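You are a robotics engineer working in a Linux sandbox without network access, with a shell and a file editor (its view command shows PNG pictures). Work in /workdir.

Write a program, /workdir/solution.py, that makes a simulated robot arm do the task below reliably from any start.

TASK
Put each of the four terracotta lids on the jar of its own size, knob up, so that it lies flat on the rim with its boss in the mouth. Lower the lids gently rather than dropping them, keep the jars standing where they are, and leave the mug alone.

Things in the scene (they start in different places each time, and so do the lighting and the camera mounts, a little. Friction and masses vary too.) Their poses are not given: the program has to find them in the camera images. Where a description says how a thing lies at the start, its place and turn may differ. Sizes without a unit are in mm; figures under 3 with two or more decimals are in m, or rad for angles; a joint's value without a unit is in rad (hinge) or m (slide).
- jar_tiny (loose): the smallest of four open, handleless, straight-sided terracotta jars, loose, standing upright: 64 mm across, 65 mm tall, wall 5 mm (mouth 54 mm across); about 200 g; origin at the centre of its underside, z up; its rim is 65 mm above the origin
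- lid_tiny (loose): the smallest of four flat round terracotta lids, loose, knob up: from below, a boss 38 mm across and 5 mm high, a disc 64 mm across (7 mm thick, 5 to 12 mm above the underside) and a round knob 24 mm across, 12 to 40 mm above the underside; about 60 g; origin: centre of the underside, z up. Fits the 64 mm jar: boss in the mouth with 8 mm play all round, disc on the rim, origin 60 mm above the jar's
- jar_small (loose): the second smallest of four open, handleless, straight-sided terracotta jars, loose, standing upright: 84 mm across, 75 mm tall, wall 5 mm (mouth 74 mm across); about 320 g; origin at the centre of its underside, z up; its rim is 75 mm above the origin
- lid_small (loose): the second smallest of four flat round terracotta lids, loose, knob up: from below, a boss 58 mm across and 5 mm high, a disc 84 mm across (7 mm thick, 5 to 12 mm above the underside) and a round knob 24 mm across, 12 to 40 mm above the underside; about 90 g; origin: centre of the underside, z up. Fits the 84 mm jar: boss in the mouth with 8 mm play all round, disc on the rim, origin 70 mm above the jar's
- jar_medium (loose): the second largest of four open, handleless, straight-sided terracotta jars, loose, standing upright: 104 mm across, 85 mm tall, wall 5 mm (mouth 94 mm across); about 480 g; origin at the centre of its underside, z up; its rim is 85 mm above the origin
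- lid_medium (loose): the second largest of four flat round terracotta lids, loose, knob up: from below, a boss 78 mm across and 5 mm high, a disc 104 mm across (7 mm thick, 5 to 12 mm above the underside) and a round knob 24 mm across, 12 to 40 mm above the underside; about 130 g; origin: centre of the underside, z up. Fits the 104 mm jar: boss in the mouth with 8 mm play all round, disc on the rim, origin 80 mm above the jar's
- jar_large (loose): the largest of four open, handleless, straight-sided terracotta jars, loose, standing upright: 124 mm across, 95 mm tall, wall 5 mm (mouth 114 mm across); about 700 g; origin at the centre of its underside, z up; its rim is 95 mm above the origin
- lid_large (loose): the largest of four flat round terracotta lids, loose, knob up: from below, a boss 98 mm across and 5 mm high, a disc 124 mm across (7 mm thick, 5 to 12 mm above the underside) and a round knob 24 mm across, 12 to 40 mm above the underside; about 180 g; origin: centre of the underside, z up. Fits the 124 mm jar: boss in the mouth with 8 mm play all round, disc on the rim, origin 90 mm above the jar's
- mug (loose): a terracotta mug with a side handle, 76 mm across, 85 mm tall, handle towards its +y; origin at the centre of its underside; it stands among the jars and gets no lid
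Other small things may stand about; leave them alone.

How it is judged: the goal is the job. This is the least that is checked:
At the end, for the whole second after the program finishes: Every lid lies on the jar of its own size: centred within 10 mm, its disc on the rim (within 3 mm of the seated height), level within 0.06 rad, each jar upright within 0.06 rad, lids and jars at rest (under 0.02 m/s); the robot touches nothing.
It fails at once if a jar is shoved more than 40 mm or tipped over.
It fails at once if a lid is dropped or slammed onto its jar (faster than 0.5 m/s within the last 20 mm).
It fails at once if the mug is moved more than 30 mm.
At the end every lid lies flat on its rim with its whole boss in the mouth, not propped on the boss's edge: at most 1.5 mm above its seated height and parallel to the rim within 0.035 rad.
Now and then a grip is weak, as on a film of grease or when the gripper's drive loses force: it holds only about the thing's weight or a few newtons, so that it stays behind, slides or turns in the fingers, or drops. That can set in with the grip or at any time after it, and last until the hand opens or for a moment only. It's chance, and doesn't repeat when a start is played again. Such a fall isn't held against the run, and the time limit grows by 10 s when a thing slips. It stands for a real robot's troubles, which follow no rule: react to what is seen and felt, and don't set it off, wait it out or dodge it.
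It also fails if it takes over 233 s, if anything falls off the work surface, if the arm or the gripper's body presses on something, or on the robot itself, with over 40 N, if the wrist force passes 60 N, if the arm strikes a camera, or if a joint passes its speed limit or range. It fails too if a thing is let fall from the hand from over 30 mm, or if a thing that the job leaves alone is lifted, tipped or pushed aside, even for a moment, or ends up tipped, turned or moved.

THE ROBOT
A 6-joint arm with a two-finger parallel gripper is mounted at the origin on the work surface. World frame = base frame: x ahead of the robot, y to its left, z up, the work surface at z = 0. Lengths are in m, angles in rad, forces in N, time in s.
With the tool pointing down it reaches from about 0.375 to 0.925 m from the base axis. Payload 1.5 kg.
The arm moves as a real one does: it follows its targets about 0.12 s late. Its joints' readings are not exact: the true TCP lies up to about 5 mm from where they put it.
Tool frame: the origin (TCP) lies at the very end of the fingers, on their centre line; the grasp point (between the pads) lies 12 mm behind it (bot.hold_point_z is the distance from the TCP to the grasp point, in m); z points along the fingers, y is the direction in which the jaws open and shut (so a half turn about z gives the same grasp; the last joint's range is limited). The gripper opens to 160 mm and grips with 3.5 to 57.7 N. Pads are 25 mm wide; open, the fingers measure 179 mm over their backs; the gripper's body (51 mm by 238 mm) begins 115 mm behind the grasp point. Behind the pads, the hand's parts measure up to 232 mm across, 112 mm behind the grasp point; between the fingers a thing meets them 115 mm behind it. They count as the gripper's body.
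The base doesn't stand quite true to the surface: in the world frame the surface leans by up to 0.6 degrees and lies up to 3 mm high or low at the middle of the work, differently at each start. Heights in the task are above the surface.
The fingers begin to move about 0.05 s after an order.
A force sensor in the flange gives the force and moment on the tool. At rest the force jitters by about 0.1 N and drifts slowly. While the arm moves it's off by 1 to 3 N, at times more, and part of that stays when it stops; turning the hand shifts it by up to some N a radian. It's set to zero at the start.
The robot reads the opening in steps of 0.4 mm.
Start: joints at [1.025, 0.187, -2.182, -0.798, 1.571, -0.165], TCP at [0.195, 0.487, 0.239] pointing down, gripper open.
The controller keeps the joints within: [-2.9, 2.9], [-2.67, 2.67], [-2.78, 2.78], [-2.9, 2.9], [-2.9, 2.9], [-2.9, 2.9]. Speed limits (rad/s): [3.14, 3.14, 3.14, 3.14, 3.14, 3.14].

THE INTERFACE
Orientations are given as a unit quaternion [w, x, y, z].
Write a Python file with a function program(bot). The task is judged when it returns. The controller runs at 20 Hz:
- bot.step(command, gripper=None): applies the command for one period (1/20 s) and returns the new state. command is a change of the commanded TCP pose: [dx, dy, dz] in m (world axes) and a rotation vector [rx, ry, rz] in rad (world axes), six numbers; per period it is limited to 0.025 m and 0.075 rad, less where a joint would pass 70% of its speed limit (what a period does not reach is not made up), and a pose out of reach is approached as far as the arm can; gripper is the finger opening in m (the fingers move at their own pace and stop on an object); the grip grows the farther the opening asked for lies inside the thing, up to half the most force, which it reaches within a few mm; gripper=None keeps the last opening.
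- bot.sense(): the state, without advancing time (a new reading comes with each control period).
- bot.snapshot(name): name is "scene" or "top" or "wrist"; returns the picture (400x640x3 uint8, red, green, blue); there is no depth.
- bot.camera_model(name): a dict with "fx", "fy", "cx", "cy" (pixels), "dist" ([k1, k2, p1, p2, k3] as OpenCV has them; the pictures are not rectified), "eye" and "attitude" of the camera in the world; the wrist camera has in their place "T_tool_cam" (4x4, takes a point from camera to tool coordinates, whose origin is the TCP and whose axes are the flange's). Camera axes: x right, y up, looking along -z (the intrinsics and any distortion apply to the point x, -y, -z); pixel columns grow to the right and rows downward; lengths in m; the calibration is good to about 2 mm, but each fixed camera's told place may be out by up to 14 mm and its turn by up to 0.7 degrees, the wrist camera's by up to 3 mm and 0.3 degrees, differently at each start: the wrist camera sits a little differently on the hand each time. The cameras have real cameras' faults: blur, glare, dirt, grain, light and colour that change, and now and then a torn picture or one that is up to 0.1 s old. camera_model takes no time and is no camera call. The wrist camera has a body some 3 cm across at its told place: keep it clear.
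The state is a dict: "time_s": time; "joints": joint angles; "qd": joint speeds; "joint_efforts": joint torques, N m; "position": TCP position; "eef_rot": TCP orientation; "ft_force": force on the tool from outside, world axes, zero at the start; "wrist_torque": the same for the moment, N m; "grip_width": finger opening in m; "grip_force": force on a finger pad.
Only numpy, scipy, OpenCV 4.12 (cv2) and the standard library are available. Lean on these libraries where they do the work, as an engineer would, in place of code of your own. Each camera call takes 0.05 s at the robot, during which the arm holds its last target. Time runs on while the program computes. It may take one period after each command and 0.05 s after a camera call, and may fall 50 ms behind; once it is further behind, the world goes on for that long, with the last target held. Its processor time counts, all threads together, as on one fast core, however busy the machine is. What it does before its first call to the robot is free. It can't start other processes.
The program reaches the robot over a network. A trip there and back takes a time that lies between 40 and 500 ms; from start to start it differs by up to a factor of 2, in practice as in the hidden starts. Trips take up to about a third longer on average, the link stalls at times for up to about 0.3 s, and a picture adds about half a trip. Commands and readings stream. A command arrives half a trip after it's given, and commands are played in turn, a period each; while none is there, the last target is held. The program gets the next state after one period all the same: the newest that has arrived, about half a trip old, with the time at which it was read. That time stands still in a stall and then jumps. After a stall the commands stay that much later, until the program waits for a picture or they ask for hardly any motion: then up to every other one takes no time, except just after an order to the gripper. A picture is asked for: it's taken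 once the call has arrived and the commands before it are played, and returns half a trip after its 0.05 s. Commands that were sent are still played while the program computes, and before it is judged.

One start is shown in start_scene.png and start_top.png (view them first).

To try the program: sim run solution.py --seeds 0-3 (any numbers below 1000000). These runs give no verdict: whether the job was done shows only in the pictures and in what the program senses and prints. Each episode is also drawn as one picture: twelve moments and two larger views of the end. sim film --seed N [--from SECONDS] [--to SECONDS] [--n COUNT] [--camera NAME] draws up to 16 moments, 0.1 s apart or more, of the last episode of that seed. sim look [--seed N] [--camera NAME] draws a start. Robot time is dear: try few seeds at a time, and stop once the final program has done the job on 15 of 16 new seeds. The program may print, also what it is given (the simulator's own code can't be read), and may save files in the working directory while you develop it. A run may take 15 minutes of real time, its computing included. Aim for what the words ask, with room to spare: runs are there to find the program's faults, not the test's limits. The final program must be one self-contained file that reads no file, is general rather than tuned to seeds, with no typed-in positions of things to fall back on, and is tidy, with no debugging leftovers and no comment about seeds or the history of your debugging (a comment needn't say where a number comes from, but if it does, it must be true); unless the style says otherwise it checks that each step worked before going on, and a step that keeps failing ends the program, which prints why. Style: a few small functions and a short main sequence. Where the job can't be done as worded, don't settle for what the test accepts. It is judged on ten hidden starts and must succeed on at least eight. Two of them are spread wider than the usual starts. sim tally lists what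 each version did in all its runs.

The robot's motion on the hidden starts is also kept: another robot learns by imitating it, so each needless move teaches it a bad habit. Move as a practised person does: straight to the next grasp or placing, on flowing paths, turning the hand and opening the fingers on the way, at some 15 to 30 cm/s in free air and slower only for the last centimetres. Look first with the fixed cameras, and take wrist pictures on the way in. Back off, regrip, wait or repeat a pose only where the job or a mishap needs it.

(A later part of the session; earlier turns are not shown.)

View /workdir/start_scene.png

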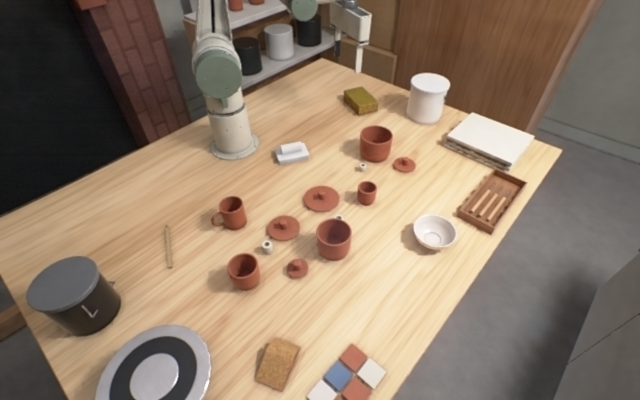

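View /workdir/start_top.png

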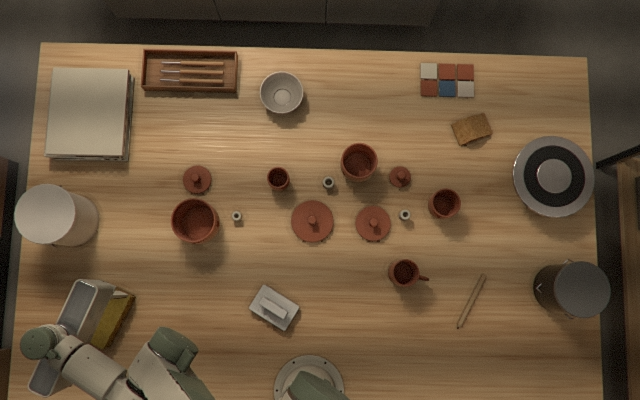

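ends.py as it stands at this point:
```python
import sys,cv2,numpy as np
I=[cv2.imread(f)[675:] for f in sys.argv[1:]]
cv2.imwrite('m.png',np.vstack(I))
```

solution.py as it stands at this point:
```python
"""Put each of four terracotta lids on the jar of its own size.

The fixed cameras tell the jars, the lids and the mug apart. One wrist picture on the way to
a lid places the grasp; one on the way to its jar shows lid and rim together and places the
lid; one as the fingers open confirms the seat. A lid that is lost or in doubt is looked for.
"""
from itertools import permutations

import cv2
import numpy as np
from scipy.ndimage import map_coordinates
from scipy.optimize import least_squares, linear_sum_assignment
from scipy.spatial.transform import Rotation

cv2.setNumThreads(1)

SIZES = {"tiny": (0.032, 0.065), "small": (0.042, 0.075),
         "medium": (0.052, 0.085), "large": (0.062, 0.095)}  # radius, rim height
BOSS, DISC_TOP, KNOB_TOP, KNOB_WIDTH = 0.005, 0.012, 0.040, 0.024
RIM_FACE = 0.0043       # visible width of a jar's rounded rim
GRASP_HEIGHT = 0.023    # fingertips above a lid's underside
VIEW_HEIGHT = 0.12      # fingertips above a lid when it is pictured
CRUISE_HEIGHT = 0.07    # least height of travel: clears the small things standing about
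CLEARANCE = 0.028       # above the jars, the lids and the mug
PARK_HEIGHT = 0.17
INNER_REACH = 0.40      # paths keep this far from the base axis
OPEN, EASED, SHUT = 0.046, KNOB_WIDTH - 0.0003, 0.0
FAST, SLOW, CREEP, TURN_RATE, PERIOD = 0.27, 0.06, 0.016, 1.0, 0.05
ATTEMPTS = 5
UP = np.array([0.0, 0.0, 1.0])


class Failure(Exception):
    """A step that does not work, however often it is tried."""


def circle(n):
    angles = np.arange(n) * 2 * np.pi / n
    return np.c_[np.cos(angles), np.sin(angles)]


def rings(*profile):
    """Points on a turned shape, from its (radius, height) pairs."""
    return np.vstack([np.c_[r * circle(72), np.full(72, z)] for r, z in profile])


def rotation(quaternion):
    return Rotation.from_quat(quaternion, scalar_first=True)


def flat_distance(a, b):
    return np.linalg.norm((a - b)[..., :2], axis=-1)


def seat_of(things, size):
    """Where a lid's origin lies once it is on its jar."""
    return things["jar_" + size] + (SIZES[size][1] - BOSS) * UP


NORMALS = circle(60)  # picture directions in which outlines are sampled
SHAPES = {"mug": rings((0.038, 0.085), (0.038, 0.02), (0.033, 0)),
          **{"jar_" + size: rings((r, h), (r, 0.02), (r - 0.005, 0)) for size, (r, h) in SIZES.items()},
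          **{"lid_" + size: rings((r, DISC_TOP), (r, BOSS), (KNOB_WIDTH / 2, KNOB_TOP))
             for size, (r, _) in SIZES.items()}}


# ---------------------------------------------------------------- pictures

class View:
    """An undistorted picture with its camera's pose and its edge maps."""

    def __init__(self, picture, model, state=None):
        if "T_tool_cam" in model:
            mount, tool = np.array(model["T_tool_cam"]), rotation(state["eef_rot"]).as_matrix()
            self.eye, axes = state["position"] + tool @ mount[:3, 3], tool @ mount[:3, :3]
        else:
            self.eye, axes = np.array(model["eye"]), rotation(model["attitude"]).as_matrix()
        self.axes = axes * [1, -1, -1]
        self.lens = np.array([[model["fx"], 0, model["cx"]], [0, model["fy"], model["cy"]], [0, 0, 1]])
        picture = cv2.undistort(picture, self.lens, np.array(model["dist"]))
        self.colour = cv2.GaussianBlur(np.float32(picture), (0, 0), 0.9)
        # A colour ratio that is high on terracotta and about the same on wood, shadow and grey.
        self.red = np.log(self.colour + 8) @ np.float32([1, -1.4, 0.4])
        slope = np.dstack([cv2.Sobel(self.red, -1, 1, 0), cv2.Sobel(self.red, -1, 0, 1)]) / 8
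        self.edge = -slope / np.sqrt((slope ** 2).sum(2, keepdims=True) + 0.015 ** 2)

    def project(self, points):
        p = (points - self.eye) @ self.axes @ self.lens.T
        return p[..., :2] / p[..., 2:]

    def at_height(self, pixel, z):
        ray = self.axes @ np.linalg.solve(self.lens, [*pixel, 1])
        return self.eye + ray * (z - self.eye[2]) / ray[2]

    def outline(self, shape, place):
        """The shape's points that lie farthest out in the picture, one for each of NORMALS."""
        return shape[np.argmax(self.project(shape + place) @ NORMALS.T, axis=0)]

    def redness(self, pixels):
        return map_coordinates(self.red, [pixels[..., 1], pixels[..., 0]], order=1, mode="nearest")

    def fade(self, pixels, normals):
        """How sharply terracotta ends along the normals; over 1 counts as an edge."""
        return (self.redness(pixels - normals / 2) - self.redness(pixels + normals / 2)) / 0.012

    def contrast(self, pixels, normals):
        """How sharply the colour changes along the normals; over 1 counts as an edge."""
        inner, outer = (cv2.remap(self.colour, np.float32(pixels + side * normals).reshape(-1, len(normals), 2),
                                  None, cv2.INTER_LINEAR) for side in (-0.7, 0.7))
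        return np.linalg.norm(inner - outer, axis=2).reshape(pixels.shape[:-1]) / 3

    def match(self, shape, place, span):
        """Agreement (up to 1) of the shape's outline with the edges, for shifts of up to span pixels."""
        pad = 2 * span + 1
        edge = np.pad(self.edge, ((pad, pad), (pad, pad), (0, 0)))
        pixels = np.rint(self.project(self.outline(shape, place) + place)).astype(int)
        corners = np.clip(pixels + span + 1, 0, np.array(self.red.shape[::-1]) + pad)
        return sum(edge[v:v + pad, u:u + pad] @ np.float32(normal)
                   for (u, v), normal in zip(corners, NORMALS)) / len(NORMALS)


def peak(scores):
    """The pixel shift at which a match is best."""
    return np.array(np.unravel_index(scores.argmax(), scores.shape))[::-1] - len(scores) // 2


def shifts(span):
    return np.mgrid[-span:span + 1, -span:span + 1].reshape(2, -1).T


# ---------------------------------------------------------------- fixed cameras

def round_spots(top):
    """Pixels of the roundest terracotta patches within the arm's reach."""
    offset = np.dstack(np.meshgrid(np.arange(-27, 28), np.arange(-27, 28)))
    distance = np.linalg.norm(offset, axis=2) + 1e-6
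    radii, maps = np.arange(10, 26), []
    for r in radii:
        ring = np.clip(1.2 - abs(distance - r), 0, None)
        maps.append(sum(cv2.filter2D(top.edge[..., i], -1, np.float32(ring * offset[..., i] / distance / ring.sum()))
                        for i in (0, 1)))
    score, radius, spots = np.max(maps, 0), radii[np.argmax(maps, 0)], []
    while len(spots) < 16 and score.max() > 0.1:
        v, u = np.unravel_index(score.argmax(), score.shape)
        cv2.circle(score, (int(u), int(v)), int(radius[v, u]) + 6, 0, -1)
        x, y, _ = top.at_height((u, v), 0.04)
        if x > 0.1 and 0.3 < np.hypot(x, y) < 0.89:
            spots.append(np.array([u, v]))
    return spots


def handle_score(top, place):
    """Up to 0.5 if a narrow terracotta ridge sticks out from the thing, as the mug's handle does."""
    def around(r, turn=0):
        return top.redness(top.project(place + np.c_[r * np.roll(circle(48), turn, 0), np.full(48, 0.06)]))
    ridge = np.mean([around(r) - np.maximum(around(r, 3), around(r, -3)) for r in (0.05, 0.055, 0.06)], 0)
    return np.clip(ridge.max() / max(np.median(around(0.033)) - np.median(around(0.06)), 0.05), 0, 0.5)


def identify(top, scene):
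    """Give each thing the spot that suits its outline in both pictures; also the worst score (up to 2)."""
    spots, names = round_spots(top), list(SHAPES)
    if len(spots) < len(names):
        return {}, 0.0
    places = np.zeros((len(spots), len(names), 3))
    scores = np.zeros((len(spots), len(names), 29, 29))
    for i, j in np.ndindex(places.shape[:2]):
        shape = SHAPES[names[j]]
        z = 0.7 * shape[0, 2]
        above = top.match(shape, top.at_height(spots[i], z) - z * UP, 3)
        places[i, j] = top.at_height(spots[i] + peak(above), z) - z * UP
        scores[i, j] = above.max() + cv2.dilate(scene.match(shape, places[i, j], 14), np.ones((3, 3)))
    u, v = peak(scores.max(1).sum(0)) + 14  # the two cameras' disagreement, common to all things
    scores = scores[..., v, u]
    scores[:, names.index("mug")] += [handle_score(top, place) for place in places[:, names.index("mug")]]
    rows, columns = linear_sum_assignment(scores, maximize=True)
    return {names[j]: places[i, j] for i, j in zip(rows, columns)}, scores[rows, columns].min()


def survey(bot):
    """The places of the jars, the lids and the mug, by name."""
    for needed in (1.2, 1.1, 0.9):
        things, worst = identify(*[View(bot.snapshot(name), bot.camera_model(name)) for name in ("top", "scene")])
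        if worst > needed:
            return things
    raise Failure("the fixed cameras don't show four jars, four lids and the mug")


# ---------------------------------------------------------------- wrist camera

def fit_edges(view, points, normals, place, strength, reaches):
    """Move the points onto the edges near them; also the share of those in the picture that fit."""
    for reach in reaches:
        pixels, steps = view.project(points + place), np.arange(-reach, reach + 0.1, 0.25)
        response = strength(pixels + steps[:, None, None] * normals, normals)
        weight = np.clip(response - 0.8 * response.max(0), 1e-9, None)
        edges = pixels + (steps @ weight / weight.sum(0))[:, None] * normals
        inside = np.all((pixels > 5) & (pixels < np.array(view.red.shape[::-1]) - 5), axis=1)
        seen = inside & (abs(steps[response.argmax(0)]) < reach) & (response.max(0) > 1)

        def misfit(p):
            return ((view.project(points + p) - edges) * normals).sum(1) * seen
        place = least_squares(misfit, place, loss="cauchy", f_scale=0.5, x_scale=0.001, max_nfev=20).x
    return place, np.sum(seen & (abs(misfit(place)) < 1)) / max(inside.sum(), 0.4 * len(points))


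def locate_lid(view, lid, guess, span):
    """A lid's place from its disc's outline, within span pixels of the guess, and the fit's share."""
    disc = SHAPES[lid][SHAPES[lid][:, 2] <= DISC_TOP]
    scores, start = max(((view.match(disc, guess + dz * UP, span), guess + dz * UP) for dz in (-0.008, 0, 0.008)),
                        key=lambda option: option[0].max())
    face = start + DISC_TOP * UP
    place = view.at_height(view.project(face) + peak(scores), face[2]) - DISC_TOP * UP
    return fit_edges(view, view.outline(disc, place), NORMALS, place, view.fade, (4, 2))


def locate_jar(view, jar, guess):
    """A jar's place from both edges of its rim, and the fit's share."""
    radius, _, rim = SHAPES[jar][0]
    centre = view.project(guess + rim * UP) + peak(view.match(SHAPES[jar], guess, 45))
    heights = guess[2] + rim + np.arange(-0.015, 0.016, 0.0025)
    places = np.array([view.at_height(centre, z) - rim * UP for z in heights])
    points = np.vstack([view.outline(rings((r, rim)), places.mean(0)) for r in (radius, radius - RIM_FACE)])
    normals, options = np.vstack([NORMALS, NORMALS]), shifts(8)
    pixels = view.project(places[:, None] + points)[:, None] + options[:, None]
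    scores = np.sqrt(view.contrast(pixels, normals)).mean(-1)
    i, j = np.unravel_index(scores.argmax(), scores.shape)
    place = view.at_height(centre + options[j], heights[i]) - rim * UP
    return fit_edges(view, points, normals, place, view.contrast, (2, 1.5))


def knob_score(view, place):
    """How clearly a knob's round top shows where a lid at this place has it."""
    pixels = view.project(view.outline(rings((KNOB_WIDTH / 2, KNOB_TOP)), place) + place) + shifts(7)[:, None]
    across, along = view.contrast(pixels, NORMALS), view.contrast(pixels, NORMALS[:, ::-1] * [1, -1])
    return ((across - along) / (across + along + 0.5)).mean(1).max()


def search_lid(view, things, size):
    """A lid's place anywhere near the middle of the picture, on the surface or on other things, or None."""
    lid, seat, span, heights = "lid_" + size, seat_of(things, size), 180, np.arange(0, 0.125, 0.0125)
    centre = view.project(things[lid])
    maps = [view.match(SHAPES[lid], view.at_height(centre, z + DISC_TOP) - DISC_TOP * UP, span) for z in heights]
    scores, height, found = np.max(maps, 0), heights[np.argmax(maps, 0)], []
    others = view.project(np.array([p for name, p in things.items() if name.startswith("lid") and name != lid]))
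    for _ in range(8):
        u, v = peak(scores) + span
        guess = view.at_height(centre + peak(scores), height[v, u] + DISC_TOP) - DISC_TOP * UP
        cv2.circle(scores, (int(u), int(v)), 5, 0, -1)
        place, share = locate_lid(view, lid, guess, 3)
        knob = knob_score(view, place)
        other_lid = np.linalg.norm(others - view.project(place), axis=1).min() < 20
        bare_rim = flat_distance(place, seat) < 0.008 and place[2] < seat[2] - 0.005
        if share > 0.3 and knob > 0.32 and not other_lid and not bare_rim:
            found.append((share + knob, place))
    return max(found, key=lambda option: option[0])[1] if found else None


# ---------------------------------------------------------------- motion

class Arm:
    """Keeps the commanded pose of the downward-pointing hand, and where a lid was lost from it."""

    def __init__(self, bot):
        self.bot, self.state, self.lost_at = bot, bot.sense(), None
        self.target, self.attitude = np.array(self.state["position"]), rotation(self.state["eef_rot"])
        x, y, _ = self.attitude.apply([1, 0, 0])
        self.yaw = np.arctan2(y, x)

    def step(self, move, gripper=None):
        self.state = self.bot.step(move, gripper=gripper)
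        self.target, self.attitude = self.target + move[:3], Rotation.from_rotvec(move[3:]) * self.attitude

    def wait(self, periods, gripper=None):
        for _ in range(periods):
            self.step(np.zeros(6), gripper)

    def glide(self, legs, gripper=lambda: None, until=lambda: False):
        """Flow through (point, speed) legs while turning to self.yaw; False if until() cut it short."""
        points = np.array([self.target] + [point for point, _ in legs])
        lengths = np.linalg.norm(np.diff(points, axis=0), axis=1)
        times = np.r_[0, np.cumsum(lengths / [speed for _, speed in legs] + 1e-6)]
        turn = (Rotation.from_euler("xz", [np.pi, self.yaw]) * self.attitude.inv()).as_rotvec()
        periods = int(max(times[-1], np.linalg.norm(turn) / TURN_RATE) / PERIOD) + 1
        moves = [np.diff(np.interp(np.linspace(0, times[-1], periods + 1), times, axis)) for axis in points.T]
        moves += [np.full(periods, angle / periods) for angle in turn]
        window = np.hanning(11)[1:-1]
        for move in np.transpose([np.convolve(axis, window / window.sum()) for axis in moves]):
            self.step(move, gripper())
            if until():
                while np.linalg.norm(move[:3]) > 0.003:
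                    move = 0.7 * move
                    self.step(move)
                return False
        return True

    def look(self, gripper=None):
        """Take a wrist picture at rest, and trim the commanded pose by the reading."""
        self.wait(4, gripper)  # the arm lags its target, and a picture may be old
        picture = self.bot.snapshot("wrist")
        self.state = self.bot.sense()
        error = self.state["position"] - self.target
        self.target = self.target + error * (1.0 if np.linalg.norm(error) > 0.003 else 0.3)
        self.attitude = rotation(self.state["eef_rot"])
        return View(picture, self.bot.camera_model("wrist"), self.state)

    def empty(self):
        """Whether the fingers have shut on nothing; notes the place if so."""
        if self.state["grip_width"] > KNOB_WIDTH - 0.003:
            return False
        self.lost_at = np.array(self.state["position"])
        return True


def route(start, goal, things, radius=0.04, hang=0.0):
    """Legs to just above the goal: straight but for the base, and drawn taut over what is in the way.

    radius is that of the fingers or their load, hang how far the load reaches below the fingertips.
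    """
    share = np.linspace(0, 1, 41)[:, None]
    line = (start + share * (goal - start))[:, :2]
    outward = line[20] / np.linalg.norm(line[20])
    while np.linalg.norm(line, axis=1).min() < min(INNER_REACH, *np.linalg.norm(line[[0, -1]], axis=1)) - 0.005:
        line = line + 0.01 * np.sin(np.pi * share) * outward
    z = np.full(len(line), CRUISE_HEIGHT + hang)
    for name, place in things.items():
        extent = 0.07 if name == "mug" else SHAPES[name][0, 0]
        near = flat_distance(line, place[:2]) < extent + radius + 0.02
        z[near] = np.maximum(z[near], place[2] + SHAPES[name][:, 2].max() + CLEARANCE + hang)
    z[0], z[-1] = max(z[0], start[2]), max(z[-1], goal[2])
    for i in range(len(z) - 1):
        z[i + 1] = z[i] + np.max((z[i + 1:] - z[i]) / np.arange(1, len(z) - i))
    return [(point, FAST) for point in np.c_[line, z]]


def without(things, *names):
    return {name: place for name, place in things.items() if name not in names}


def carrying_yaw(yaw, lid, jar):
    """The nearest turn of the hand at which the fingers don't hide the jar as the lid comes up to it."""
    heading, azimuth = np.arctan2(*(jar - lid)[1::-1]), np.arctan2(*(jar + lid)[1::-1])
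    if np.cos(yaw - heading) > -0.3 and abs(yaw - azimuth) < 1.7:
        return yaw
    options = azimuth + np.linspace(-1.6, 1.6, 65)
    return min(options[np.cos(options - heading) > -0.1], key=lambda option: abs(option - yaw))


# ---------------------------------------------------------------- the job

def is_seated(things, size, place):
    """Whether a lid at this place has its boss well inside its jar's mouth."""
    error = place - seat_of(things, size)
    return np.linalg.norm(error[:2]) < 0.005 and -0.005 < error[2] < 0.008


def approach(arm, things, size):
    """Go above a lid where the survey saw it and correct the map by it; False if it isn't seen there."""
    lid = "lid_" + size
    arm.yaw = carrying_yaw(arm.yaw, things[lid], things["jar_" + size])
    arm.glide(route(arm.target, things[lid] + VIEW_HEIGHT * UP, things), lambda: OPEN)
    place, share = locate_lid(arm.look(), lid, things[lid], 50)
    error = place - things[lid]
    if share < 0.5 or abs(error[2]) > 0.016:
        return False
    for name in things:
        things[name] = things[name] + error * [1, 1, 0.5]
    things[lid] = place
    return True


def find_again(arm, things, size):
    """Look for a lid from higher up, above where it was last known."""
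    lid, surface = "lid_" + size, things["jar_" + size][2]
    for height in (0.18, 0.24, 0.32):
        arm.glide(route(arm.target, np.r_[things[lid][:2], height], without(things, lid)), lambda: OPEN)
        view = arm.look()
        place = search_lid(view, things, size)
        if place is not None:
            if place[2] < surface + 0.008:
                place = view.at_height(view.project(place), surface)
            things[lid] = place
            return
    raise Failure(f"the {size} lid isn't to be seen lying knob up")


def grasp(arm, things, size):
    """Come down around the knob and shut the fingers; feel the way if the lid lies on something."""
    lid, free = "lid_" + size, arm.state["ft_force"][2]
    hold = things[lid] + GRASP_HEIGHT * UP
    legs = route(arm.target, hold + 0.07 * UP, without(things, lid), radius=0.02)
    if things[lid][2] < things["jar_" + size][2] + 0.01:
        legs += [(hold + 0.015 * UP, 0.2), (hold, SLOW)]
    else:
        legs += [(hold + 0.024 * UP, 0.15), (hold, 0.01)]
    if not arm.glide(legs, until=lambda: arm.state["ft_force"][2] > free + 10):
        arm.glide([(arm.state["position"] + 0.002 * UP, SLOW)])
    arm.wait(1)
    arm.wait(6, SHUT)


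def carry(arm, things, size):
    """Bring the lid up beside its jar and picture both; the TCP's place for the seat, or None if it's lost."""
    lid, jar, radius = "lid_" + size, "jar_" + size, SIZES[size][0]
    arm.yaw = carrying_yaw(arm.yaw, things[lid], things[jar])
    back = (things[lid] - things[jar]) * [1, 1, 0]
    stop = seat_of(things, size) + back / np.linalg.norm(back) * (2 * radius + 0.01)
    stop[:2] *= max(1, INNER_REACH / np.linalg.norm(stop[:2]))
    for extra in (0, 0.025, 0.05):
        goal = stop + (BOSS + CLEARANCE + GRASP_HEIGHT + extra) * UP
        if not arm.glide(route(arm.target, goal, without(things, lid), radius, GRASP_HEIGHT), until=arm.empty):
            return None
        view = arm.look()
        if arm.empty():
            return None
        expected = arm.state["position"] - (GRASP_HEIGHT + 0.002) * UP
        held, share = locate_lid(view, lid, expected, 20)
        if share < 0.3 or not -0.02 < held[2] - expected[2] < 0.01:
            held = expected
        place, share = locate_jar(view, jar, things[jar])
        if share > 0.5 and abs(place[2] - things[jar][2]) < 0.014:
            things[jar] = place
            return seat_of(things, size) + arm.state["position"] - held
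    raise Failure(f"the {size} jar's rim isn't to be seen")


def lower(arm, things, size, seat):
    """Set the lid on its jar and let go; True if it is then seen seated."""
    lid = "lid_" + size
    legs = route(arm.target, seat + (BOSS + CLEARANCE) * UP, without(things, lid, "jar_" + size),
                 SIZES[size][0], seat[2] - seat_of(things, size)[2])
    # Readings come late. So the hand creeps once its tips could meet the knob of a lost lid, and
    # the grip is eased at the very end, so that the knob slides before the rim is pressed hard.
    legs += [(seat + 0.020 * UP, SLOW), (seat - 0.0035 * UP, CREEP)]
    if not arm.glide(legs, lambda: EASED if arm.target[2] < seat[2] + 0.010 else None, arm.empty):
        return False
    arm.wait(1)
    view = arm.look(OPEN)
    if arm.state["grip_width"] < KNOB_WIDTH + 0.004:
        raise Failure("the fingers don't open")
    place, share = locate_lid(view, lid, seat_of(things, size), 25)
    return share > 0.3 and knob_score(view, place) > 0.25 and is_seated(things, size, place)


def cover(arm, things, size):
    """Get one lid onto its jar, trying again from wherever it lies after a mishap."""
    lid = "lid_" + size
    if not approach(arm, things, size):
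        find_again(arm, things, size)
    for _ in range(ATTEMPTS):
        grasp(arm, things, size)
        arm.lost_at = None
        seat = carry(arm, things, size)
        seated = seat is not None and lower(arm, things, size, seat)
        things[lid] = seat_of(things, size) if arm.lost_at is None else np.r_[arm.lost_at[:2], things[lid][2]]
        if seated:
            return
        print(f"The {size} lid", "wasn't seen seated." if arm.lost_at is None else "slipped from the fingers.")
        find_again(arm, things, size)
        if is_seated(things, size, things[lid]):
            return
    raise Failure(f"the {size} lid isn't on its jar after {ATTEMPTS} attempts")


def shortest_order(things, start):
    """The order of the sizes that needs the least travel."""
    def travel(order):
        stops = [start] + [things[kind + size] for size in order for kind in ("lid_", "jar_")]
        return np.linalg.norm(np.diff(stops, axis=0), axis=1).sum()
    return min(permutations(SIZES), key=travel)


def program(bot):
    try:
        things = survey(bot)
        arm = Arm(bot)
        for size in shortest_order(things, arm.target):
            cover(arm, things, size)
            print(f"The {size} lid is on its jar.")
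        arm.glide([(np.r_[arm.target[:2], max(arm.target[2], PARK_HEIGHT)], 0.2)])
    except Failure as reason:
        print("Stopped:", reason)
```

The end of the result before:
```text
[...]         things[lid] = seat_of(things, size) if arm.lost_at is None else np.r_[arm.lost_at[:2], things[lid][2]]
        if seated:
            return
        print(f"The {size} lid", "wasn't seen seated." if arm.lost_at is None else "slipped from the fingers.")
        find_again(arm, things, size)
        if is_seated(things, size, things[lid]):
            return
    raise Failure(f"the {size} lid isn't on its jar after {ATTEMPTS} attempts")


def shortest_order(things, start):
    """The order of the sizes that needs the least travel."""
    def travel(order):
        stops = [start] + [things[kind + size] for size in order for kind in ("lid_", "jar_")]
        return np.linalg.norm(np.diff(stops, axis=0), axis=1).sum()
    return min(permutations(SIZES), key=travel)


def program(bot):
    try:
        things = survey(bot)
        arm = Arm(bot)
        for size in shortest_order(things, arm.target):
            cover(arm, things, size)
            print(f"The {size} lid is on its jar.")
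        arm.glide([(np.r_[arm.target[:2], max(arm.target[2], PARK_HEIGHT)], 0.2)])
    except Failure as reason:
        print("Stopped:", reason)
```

```bash
cd /workdir; sim run solution.py --seeds 108-115 > final2.log; grep -v -e 'is on its jar' -e printed -e drawn final2.log; grep -c 'is on its jar' final2.log; sim tally | tail -8; cat > ends.py <<'E'
import sys,cv2,numpy as np
I=[]
for f in sys.argv[2:]:
    a=cv2.imread(f); sc=cv2.resize(a[450:675,900:1200][40:200,50:263],(600,450),interpolation=cv2.INTER_CUBIC)
    r=np.hstack([a[675:,:600][60:400,100:540],a[675:,600:][60:400,60:560],sc[60:400,40:560]]); cv2.putText(r,f[-7:-4],(5,25),0,.8,(255,0,0),2); I.append(r)
cv2.imwrite(sys.argv[1],np.vstack(I))
E
python3 ends.py e1.png pics/film_*_10[0-3].png;python3 ends.py e2.png pics/film_*_10[4-7].png;python3 ends.py e3.png pics/film_*_10[89].png pics/film_*_11[01].png;python3 ends.py e4.png pics/film_*_11[2-5].png
```

View /workdir/e1.png

View /workdir/e2.png

View /workdir/e3.png

View /workdir/e4.png

```text
seed 108: ran (54.01 s, 0.83 s of it while the program computed)
  peaks (forces smoothed over 0.04 s; joint_speed as a share of its limit): {'wrist_N': 11.57, 'joint_speed': 0.34}
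    The tiny lid wasn't seen seated.
seed 109: ran (40.68 s, 0.58 s of it while the program computed)
  peaks (forces smoothed over 0.04 s; joint_speed as a share of its limit): {'wrist_N': 10.26, 'joint_speed': 0.29}
seed 110: ran (45.56 s, 0.68 s of it while the program computed)
  peaks (forces smoothed over 0.04 s; joint_speed as a share of its limit): {'wrist_N': 10.24, 'joint_speed': 0.39}
seed 111: ran (44.78 s, 0.82 s of it while the program computed)
  peaks (forces smoothed over 0.04 s; joint_speed as a share of its limit): {'wrist_N': 10.52, 'joint_speed': 0.44}
    The tiny lid wasn't seen seated.
seed 112: ran (51.24 s, 0.7 s of it while the program computed)
  peaks (forces smoothed over 0.04 s; joint_speed as a share of its limit): {'wrist_N': 11.22, 'joint_speed': 0.2}
    The small lid slipped from the fingers.
seed 113: ran (48.19 s, 0.65 s of it while the program computed)
  peaks (forces smoothed over 0.04 s; joint_speed as a share of its limit): {'wrist_N': 10.32, 'joint_speed': 0.39}
seed 114: ran (65.45 s, 1.02 s of it while the program computed)
  peaks (forces smoothed over 0.04 s; joint_speed as a share of its limit): {'wrist_N': 11.1, 'joint_speed': 0.43}
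    The tiny lid wasn't seen seated.
    The small lid slipped from the fingers.
    The small lid slipped from the fingers.
seed 115: ran (50.42 s, 0.71 s of it while the program computed)
  peaks (forces smoothed over 0.04 s; joint_speed as a share of its limit): {'wrist_N': 10.54, 'joint_speed': 0.28}
8 run
32
version 4, dev.py: 2 runs, on seeds 0-1; peak wrist force 60 N, highest fall 0 mm, largest shift of a thing to be left alone 2 mm
version 5, dev.py: 2 runs, on seeds 2-3; peak wrist force 40 N, highest fall 0 mm, largest shift of a thing to be left alone 0 mm
version 6, dev.py: 4 runs, on seeds 4-7; peak wrist force 29 N, highest fall 0 mm, largest shift of a thing to be left alone 0 mm
version 7, dev.py: 2 runs, on seeds 8-9; peak wrist force 37 N, highest fall 0 mm, largest shift of a thing to be left alone 4 mm
version 8, dev.py: 2 runs, on seeds 10-11; peak wrist force 31 N, highest fall 2 mm, largest shift of a thing to be left alone 1 mm
version 9, dev.py: 2 runs, on seeds 12-13; peak wrist force 19 N, highest fall 52 mm, largest shift of a thing to be left alone 15 mm
version 10, dev.py: 4 runs, on seeds 20-23; peak wrist force 26 N, highest fall 0 mm, largest shift of a thing to be left alone 0 mm
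version 11, solution.py as it stands: 16 runs, on seeds 100-115; peak wrist force 12 N, highest fall 2 mm, largest shift of a thing to be left alone 0 mm
```

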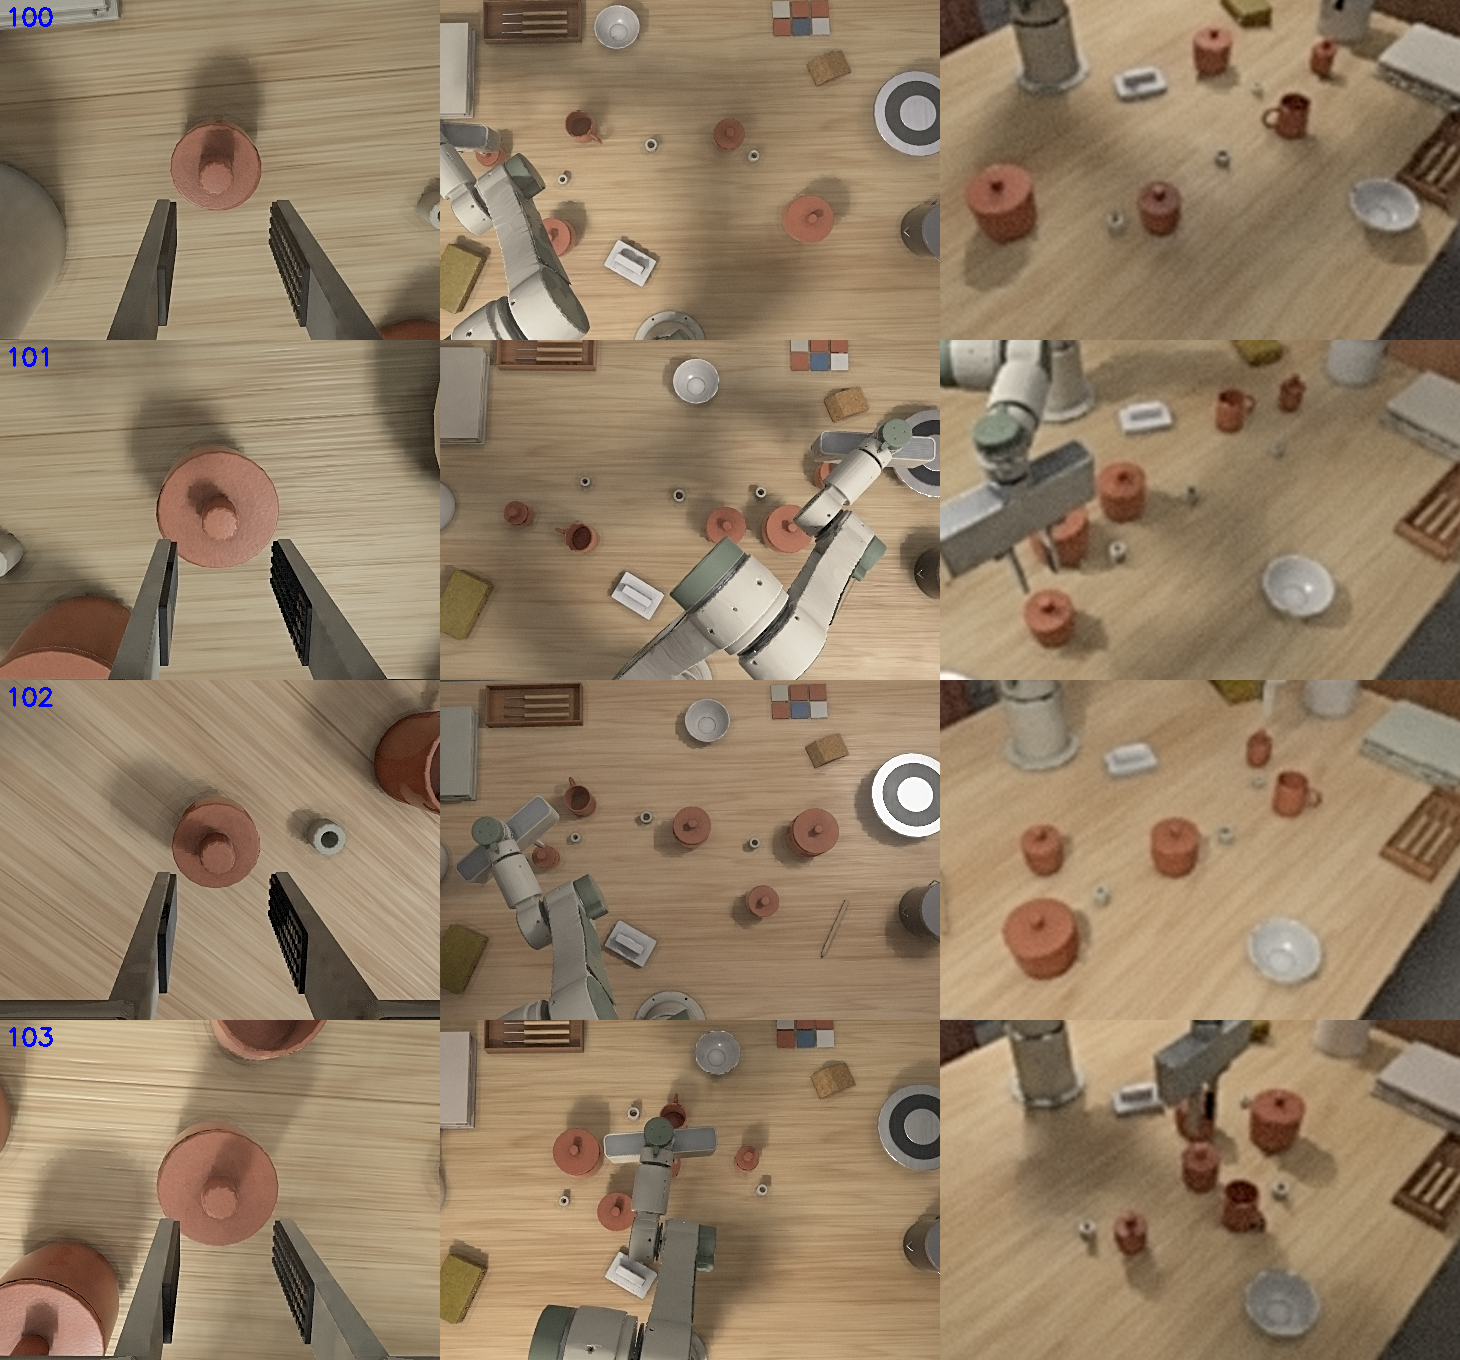

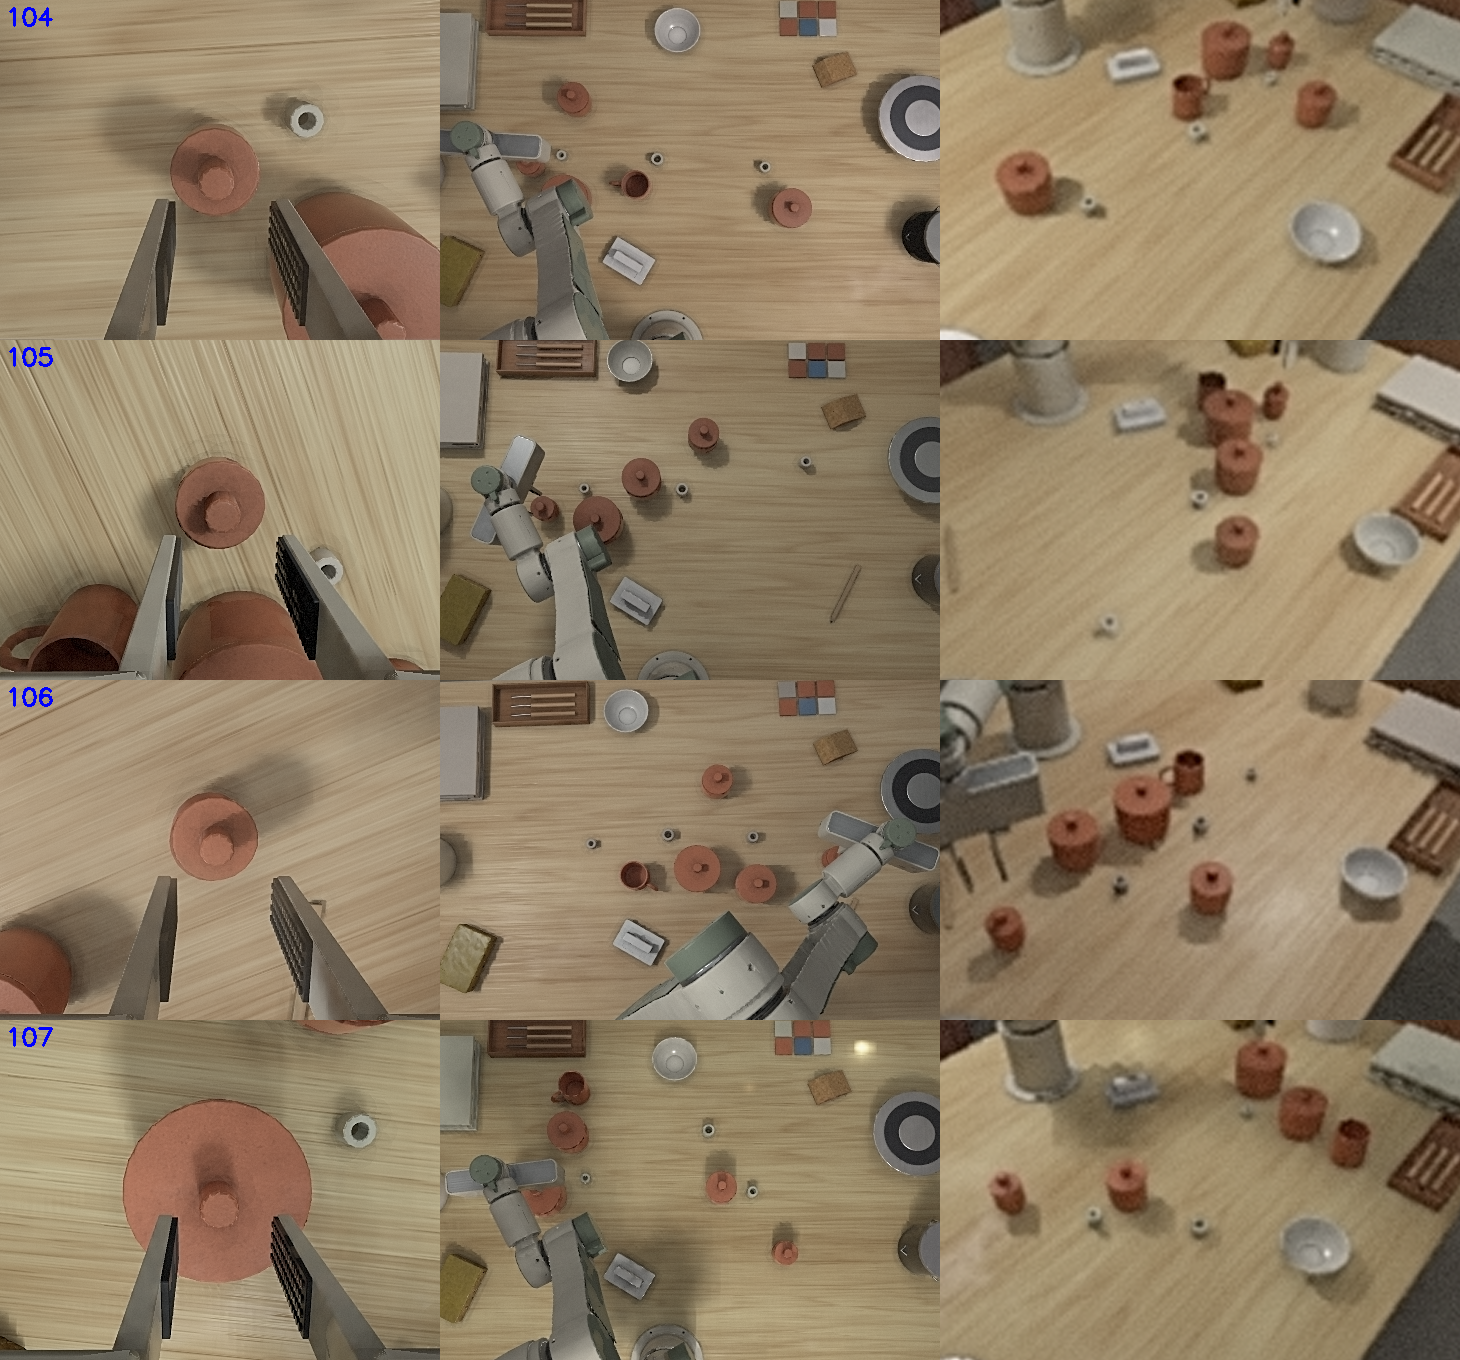

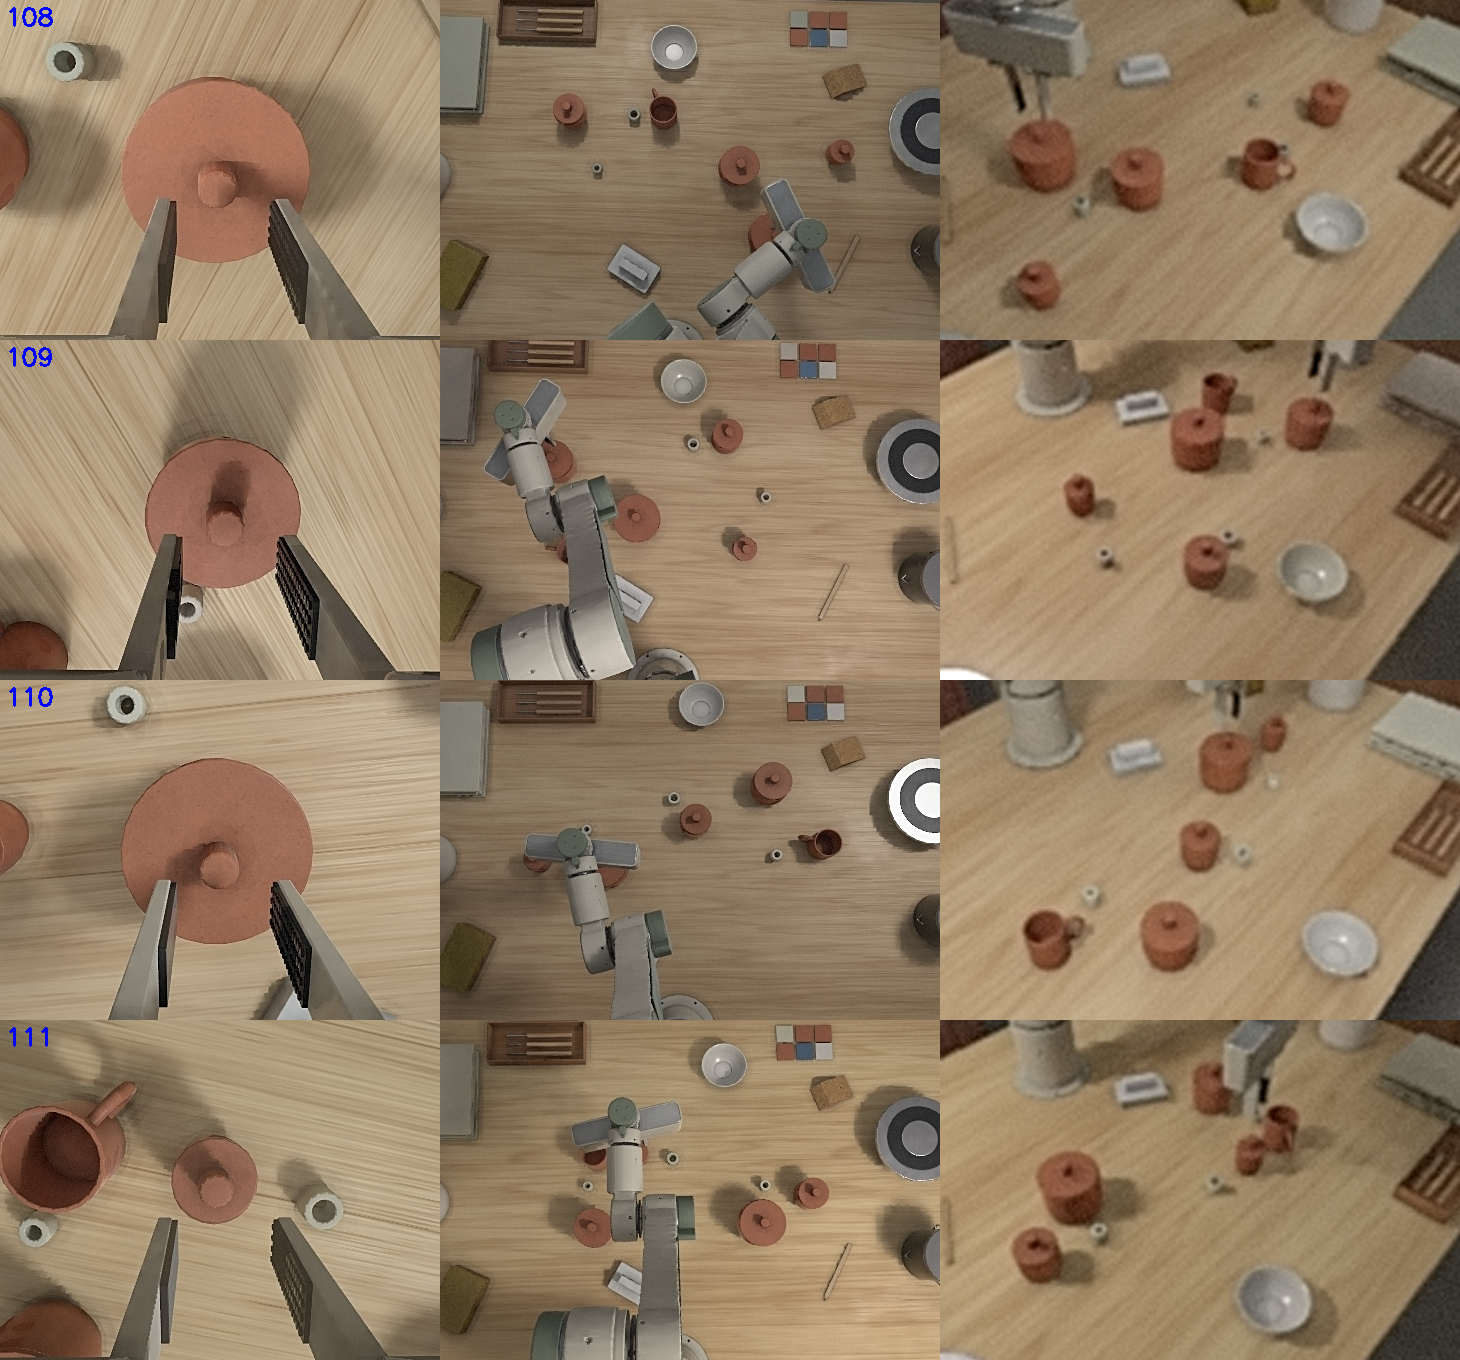

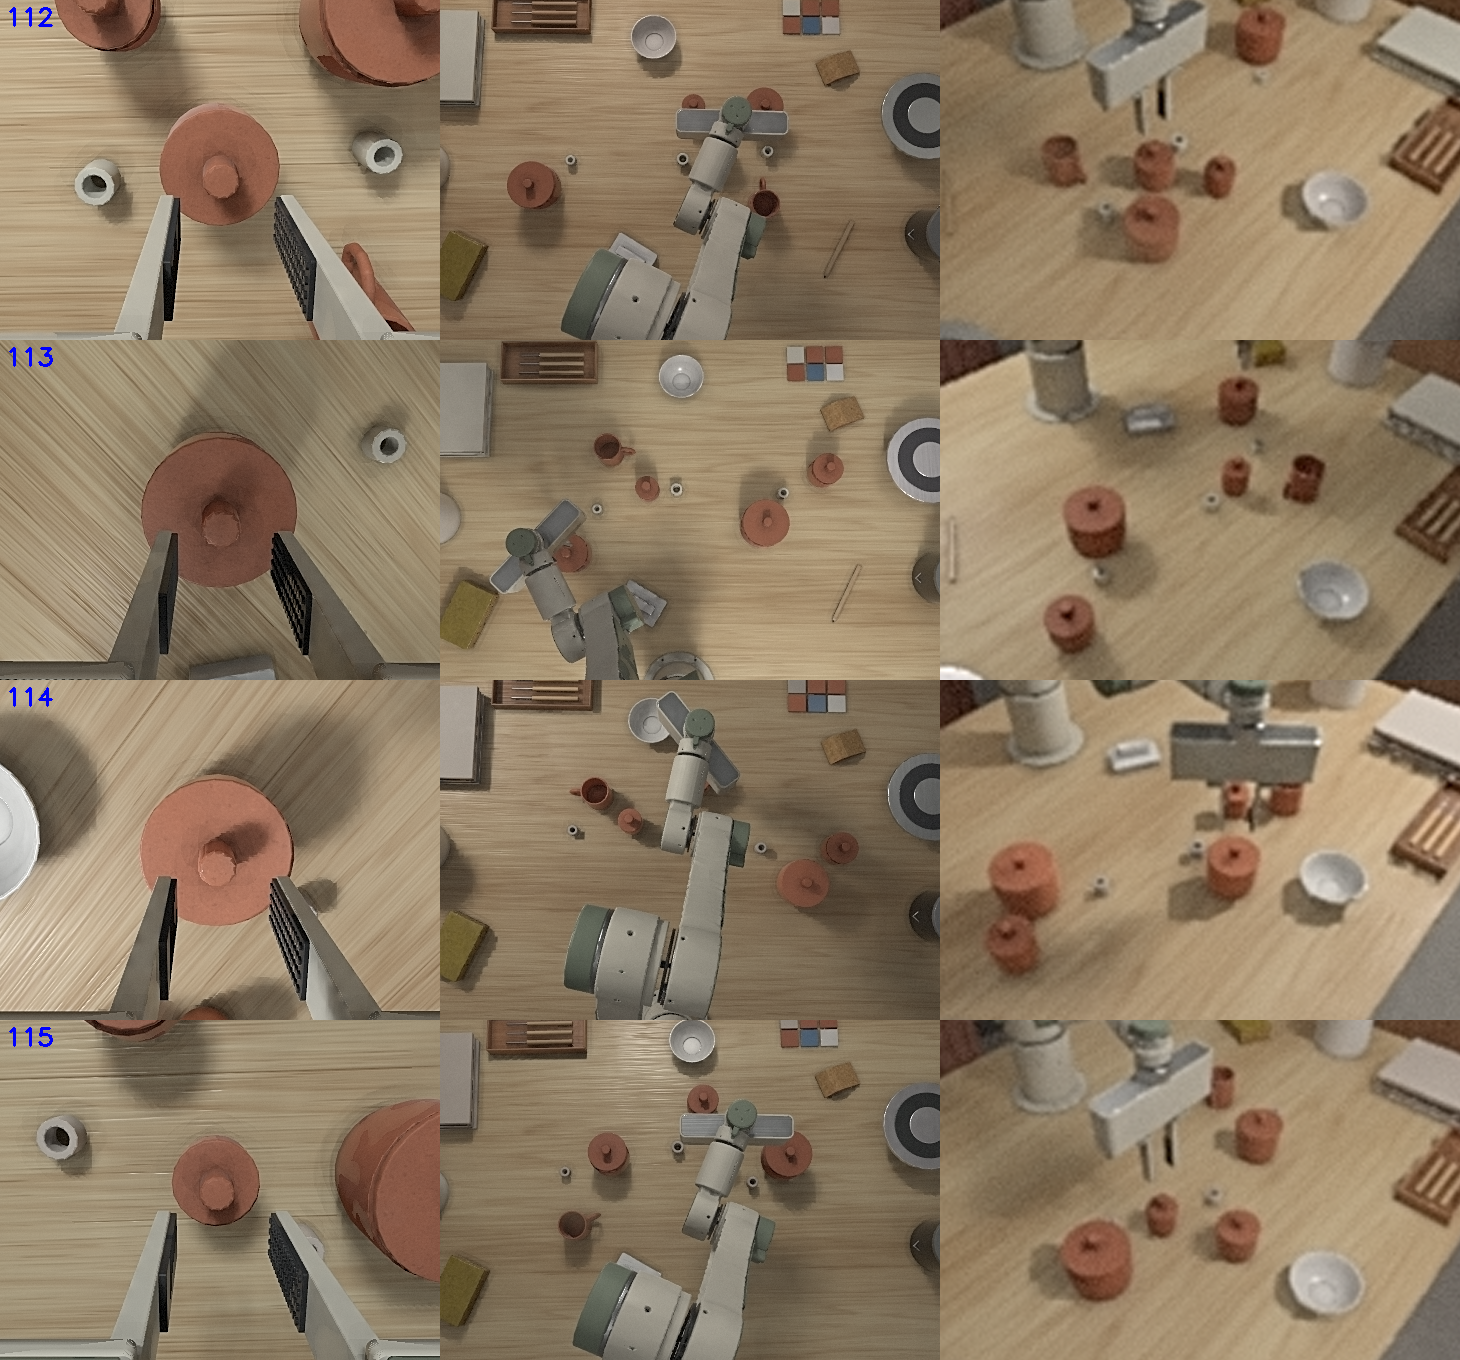

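```bash
cd /workdir; grep -A8 -E '^seed (108|114): ' final2.log | grep -v peaks; sim film --seed 108 --from 22 --to 46 --n 16 --camera wrist; sim film --seed 114 --from 8 --to 45 --n 16 --camera wrist; python3 -m pyflakes solution.py 2>&1 | head -3; grep -n -i -E 'seed|debug|DBG|open\(' solution.py; wc -l solution.py
```

```text
seed 108: ran (54.01 s, 0.83 s of it while the program computed)
  printed:
    The small lid is on its jar.
    The tiny lid wasn't seen seated.
    The tiny lid is on its jar.
    The medium lid is on its jar.
    The large lid is on its jar.
seed 109: ran (40.68 s, 0.58 s of it while the program computed)
--
seed 114: ran (65.45 s, 1.02 s of it while the program computed)
  printed:
    The tiny lid wasn't seen seated.
    The tiny lid is on its jar.
    The small lid slipped from the fingers.
    The small lid slipped from the fingers.
    The small lid is on its jar.
    The large lid is on its jar.
picture: /workdir/pics/part_2_108.png
picture: /workdir/pics/part_3_114.png
482 solution.py
```

View /workdir/pics/part_2_108.png

View /workdir/pics/part_3_114.png

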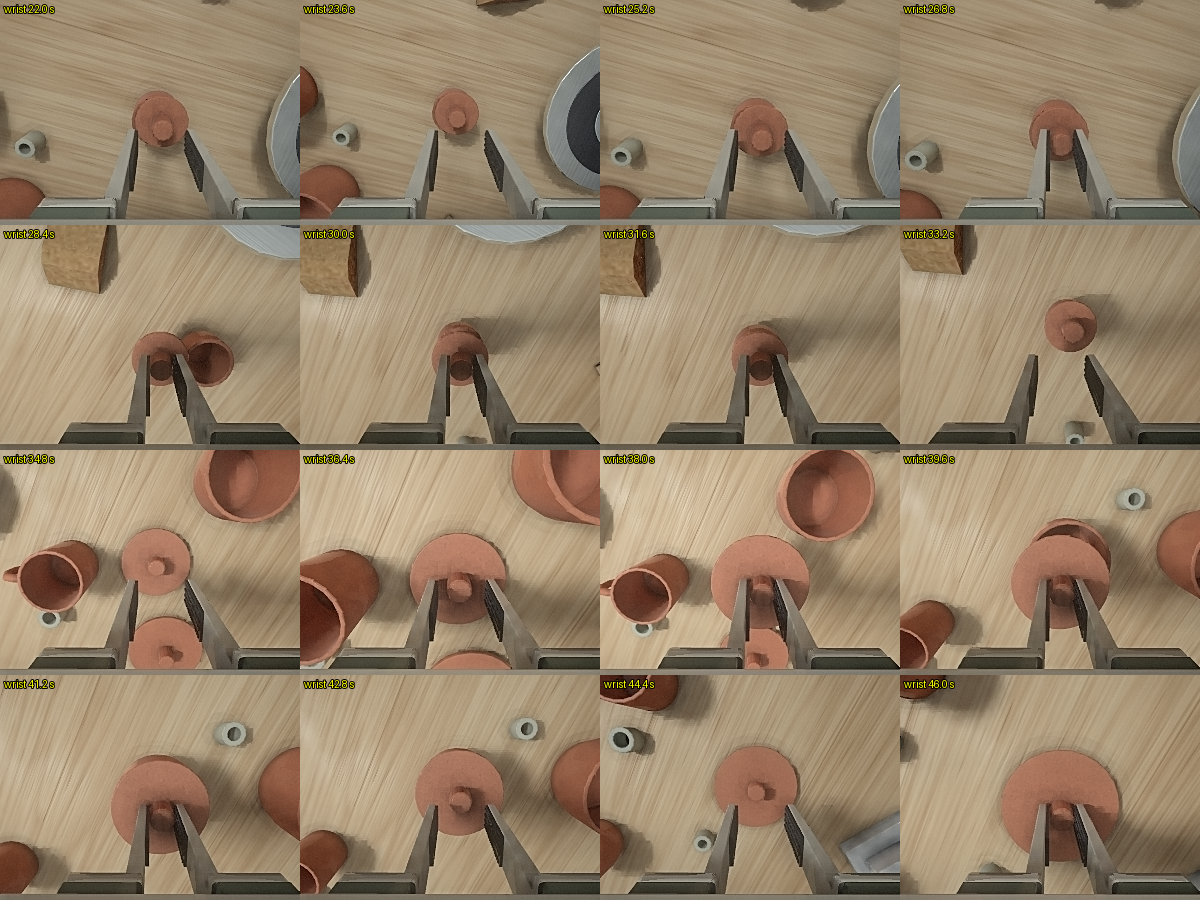

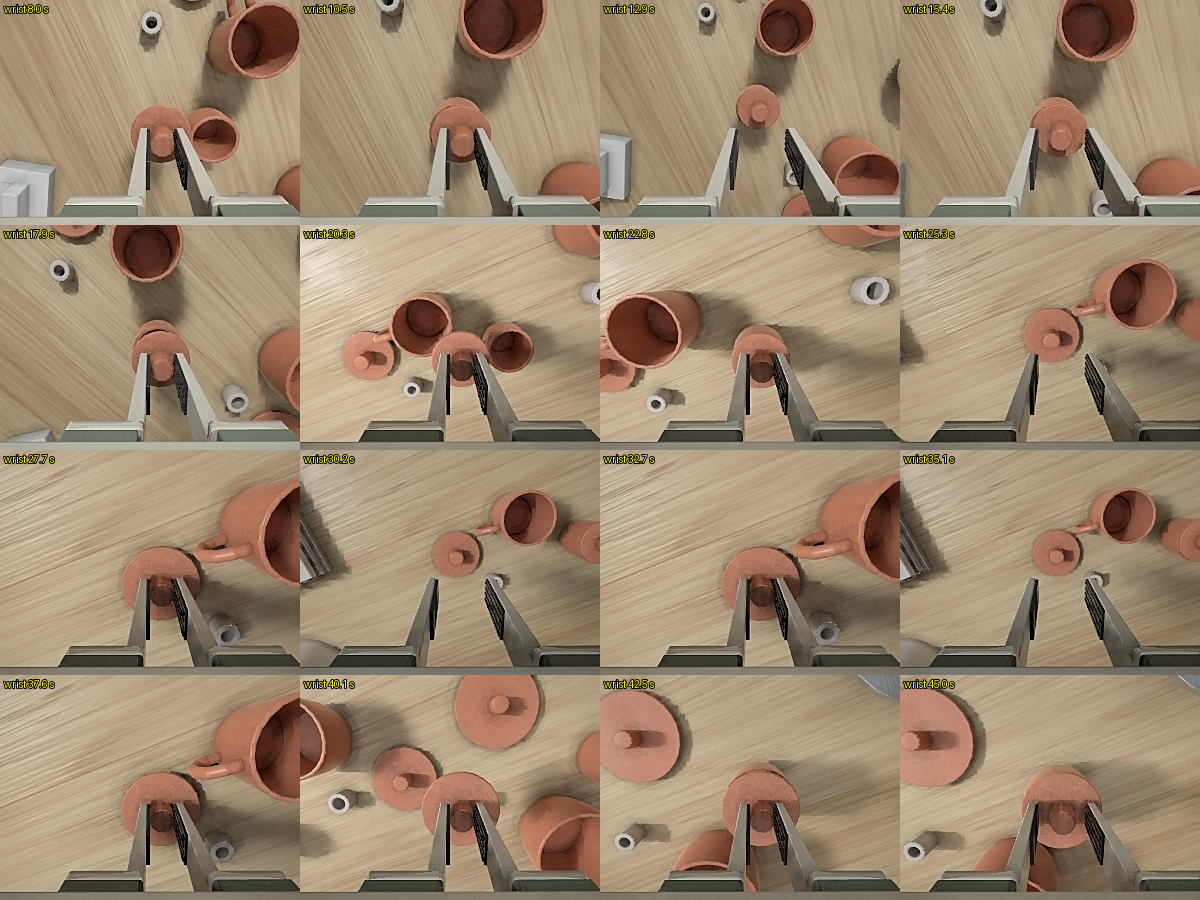

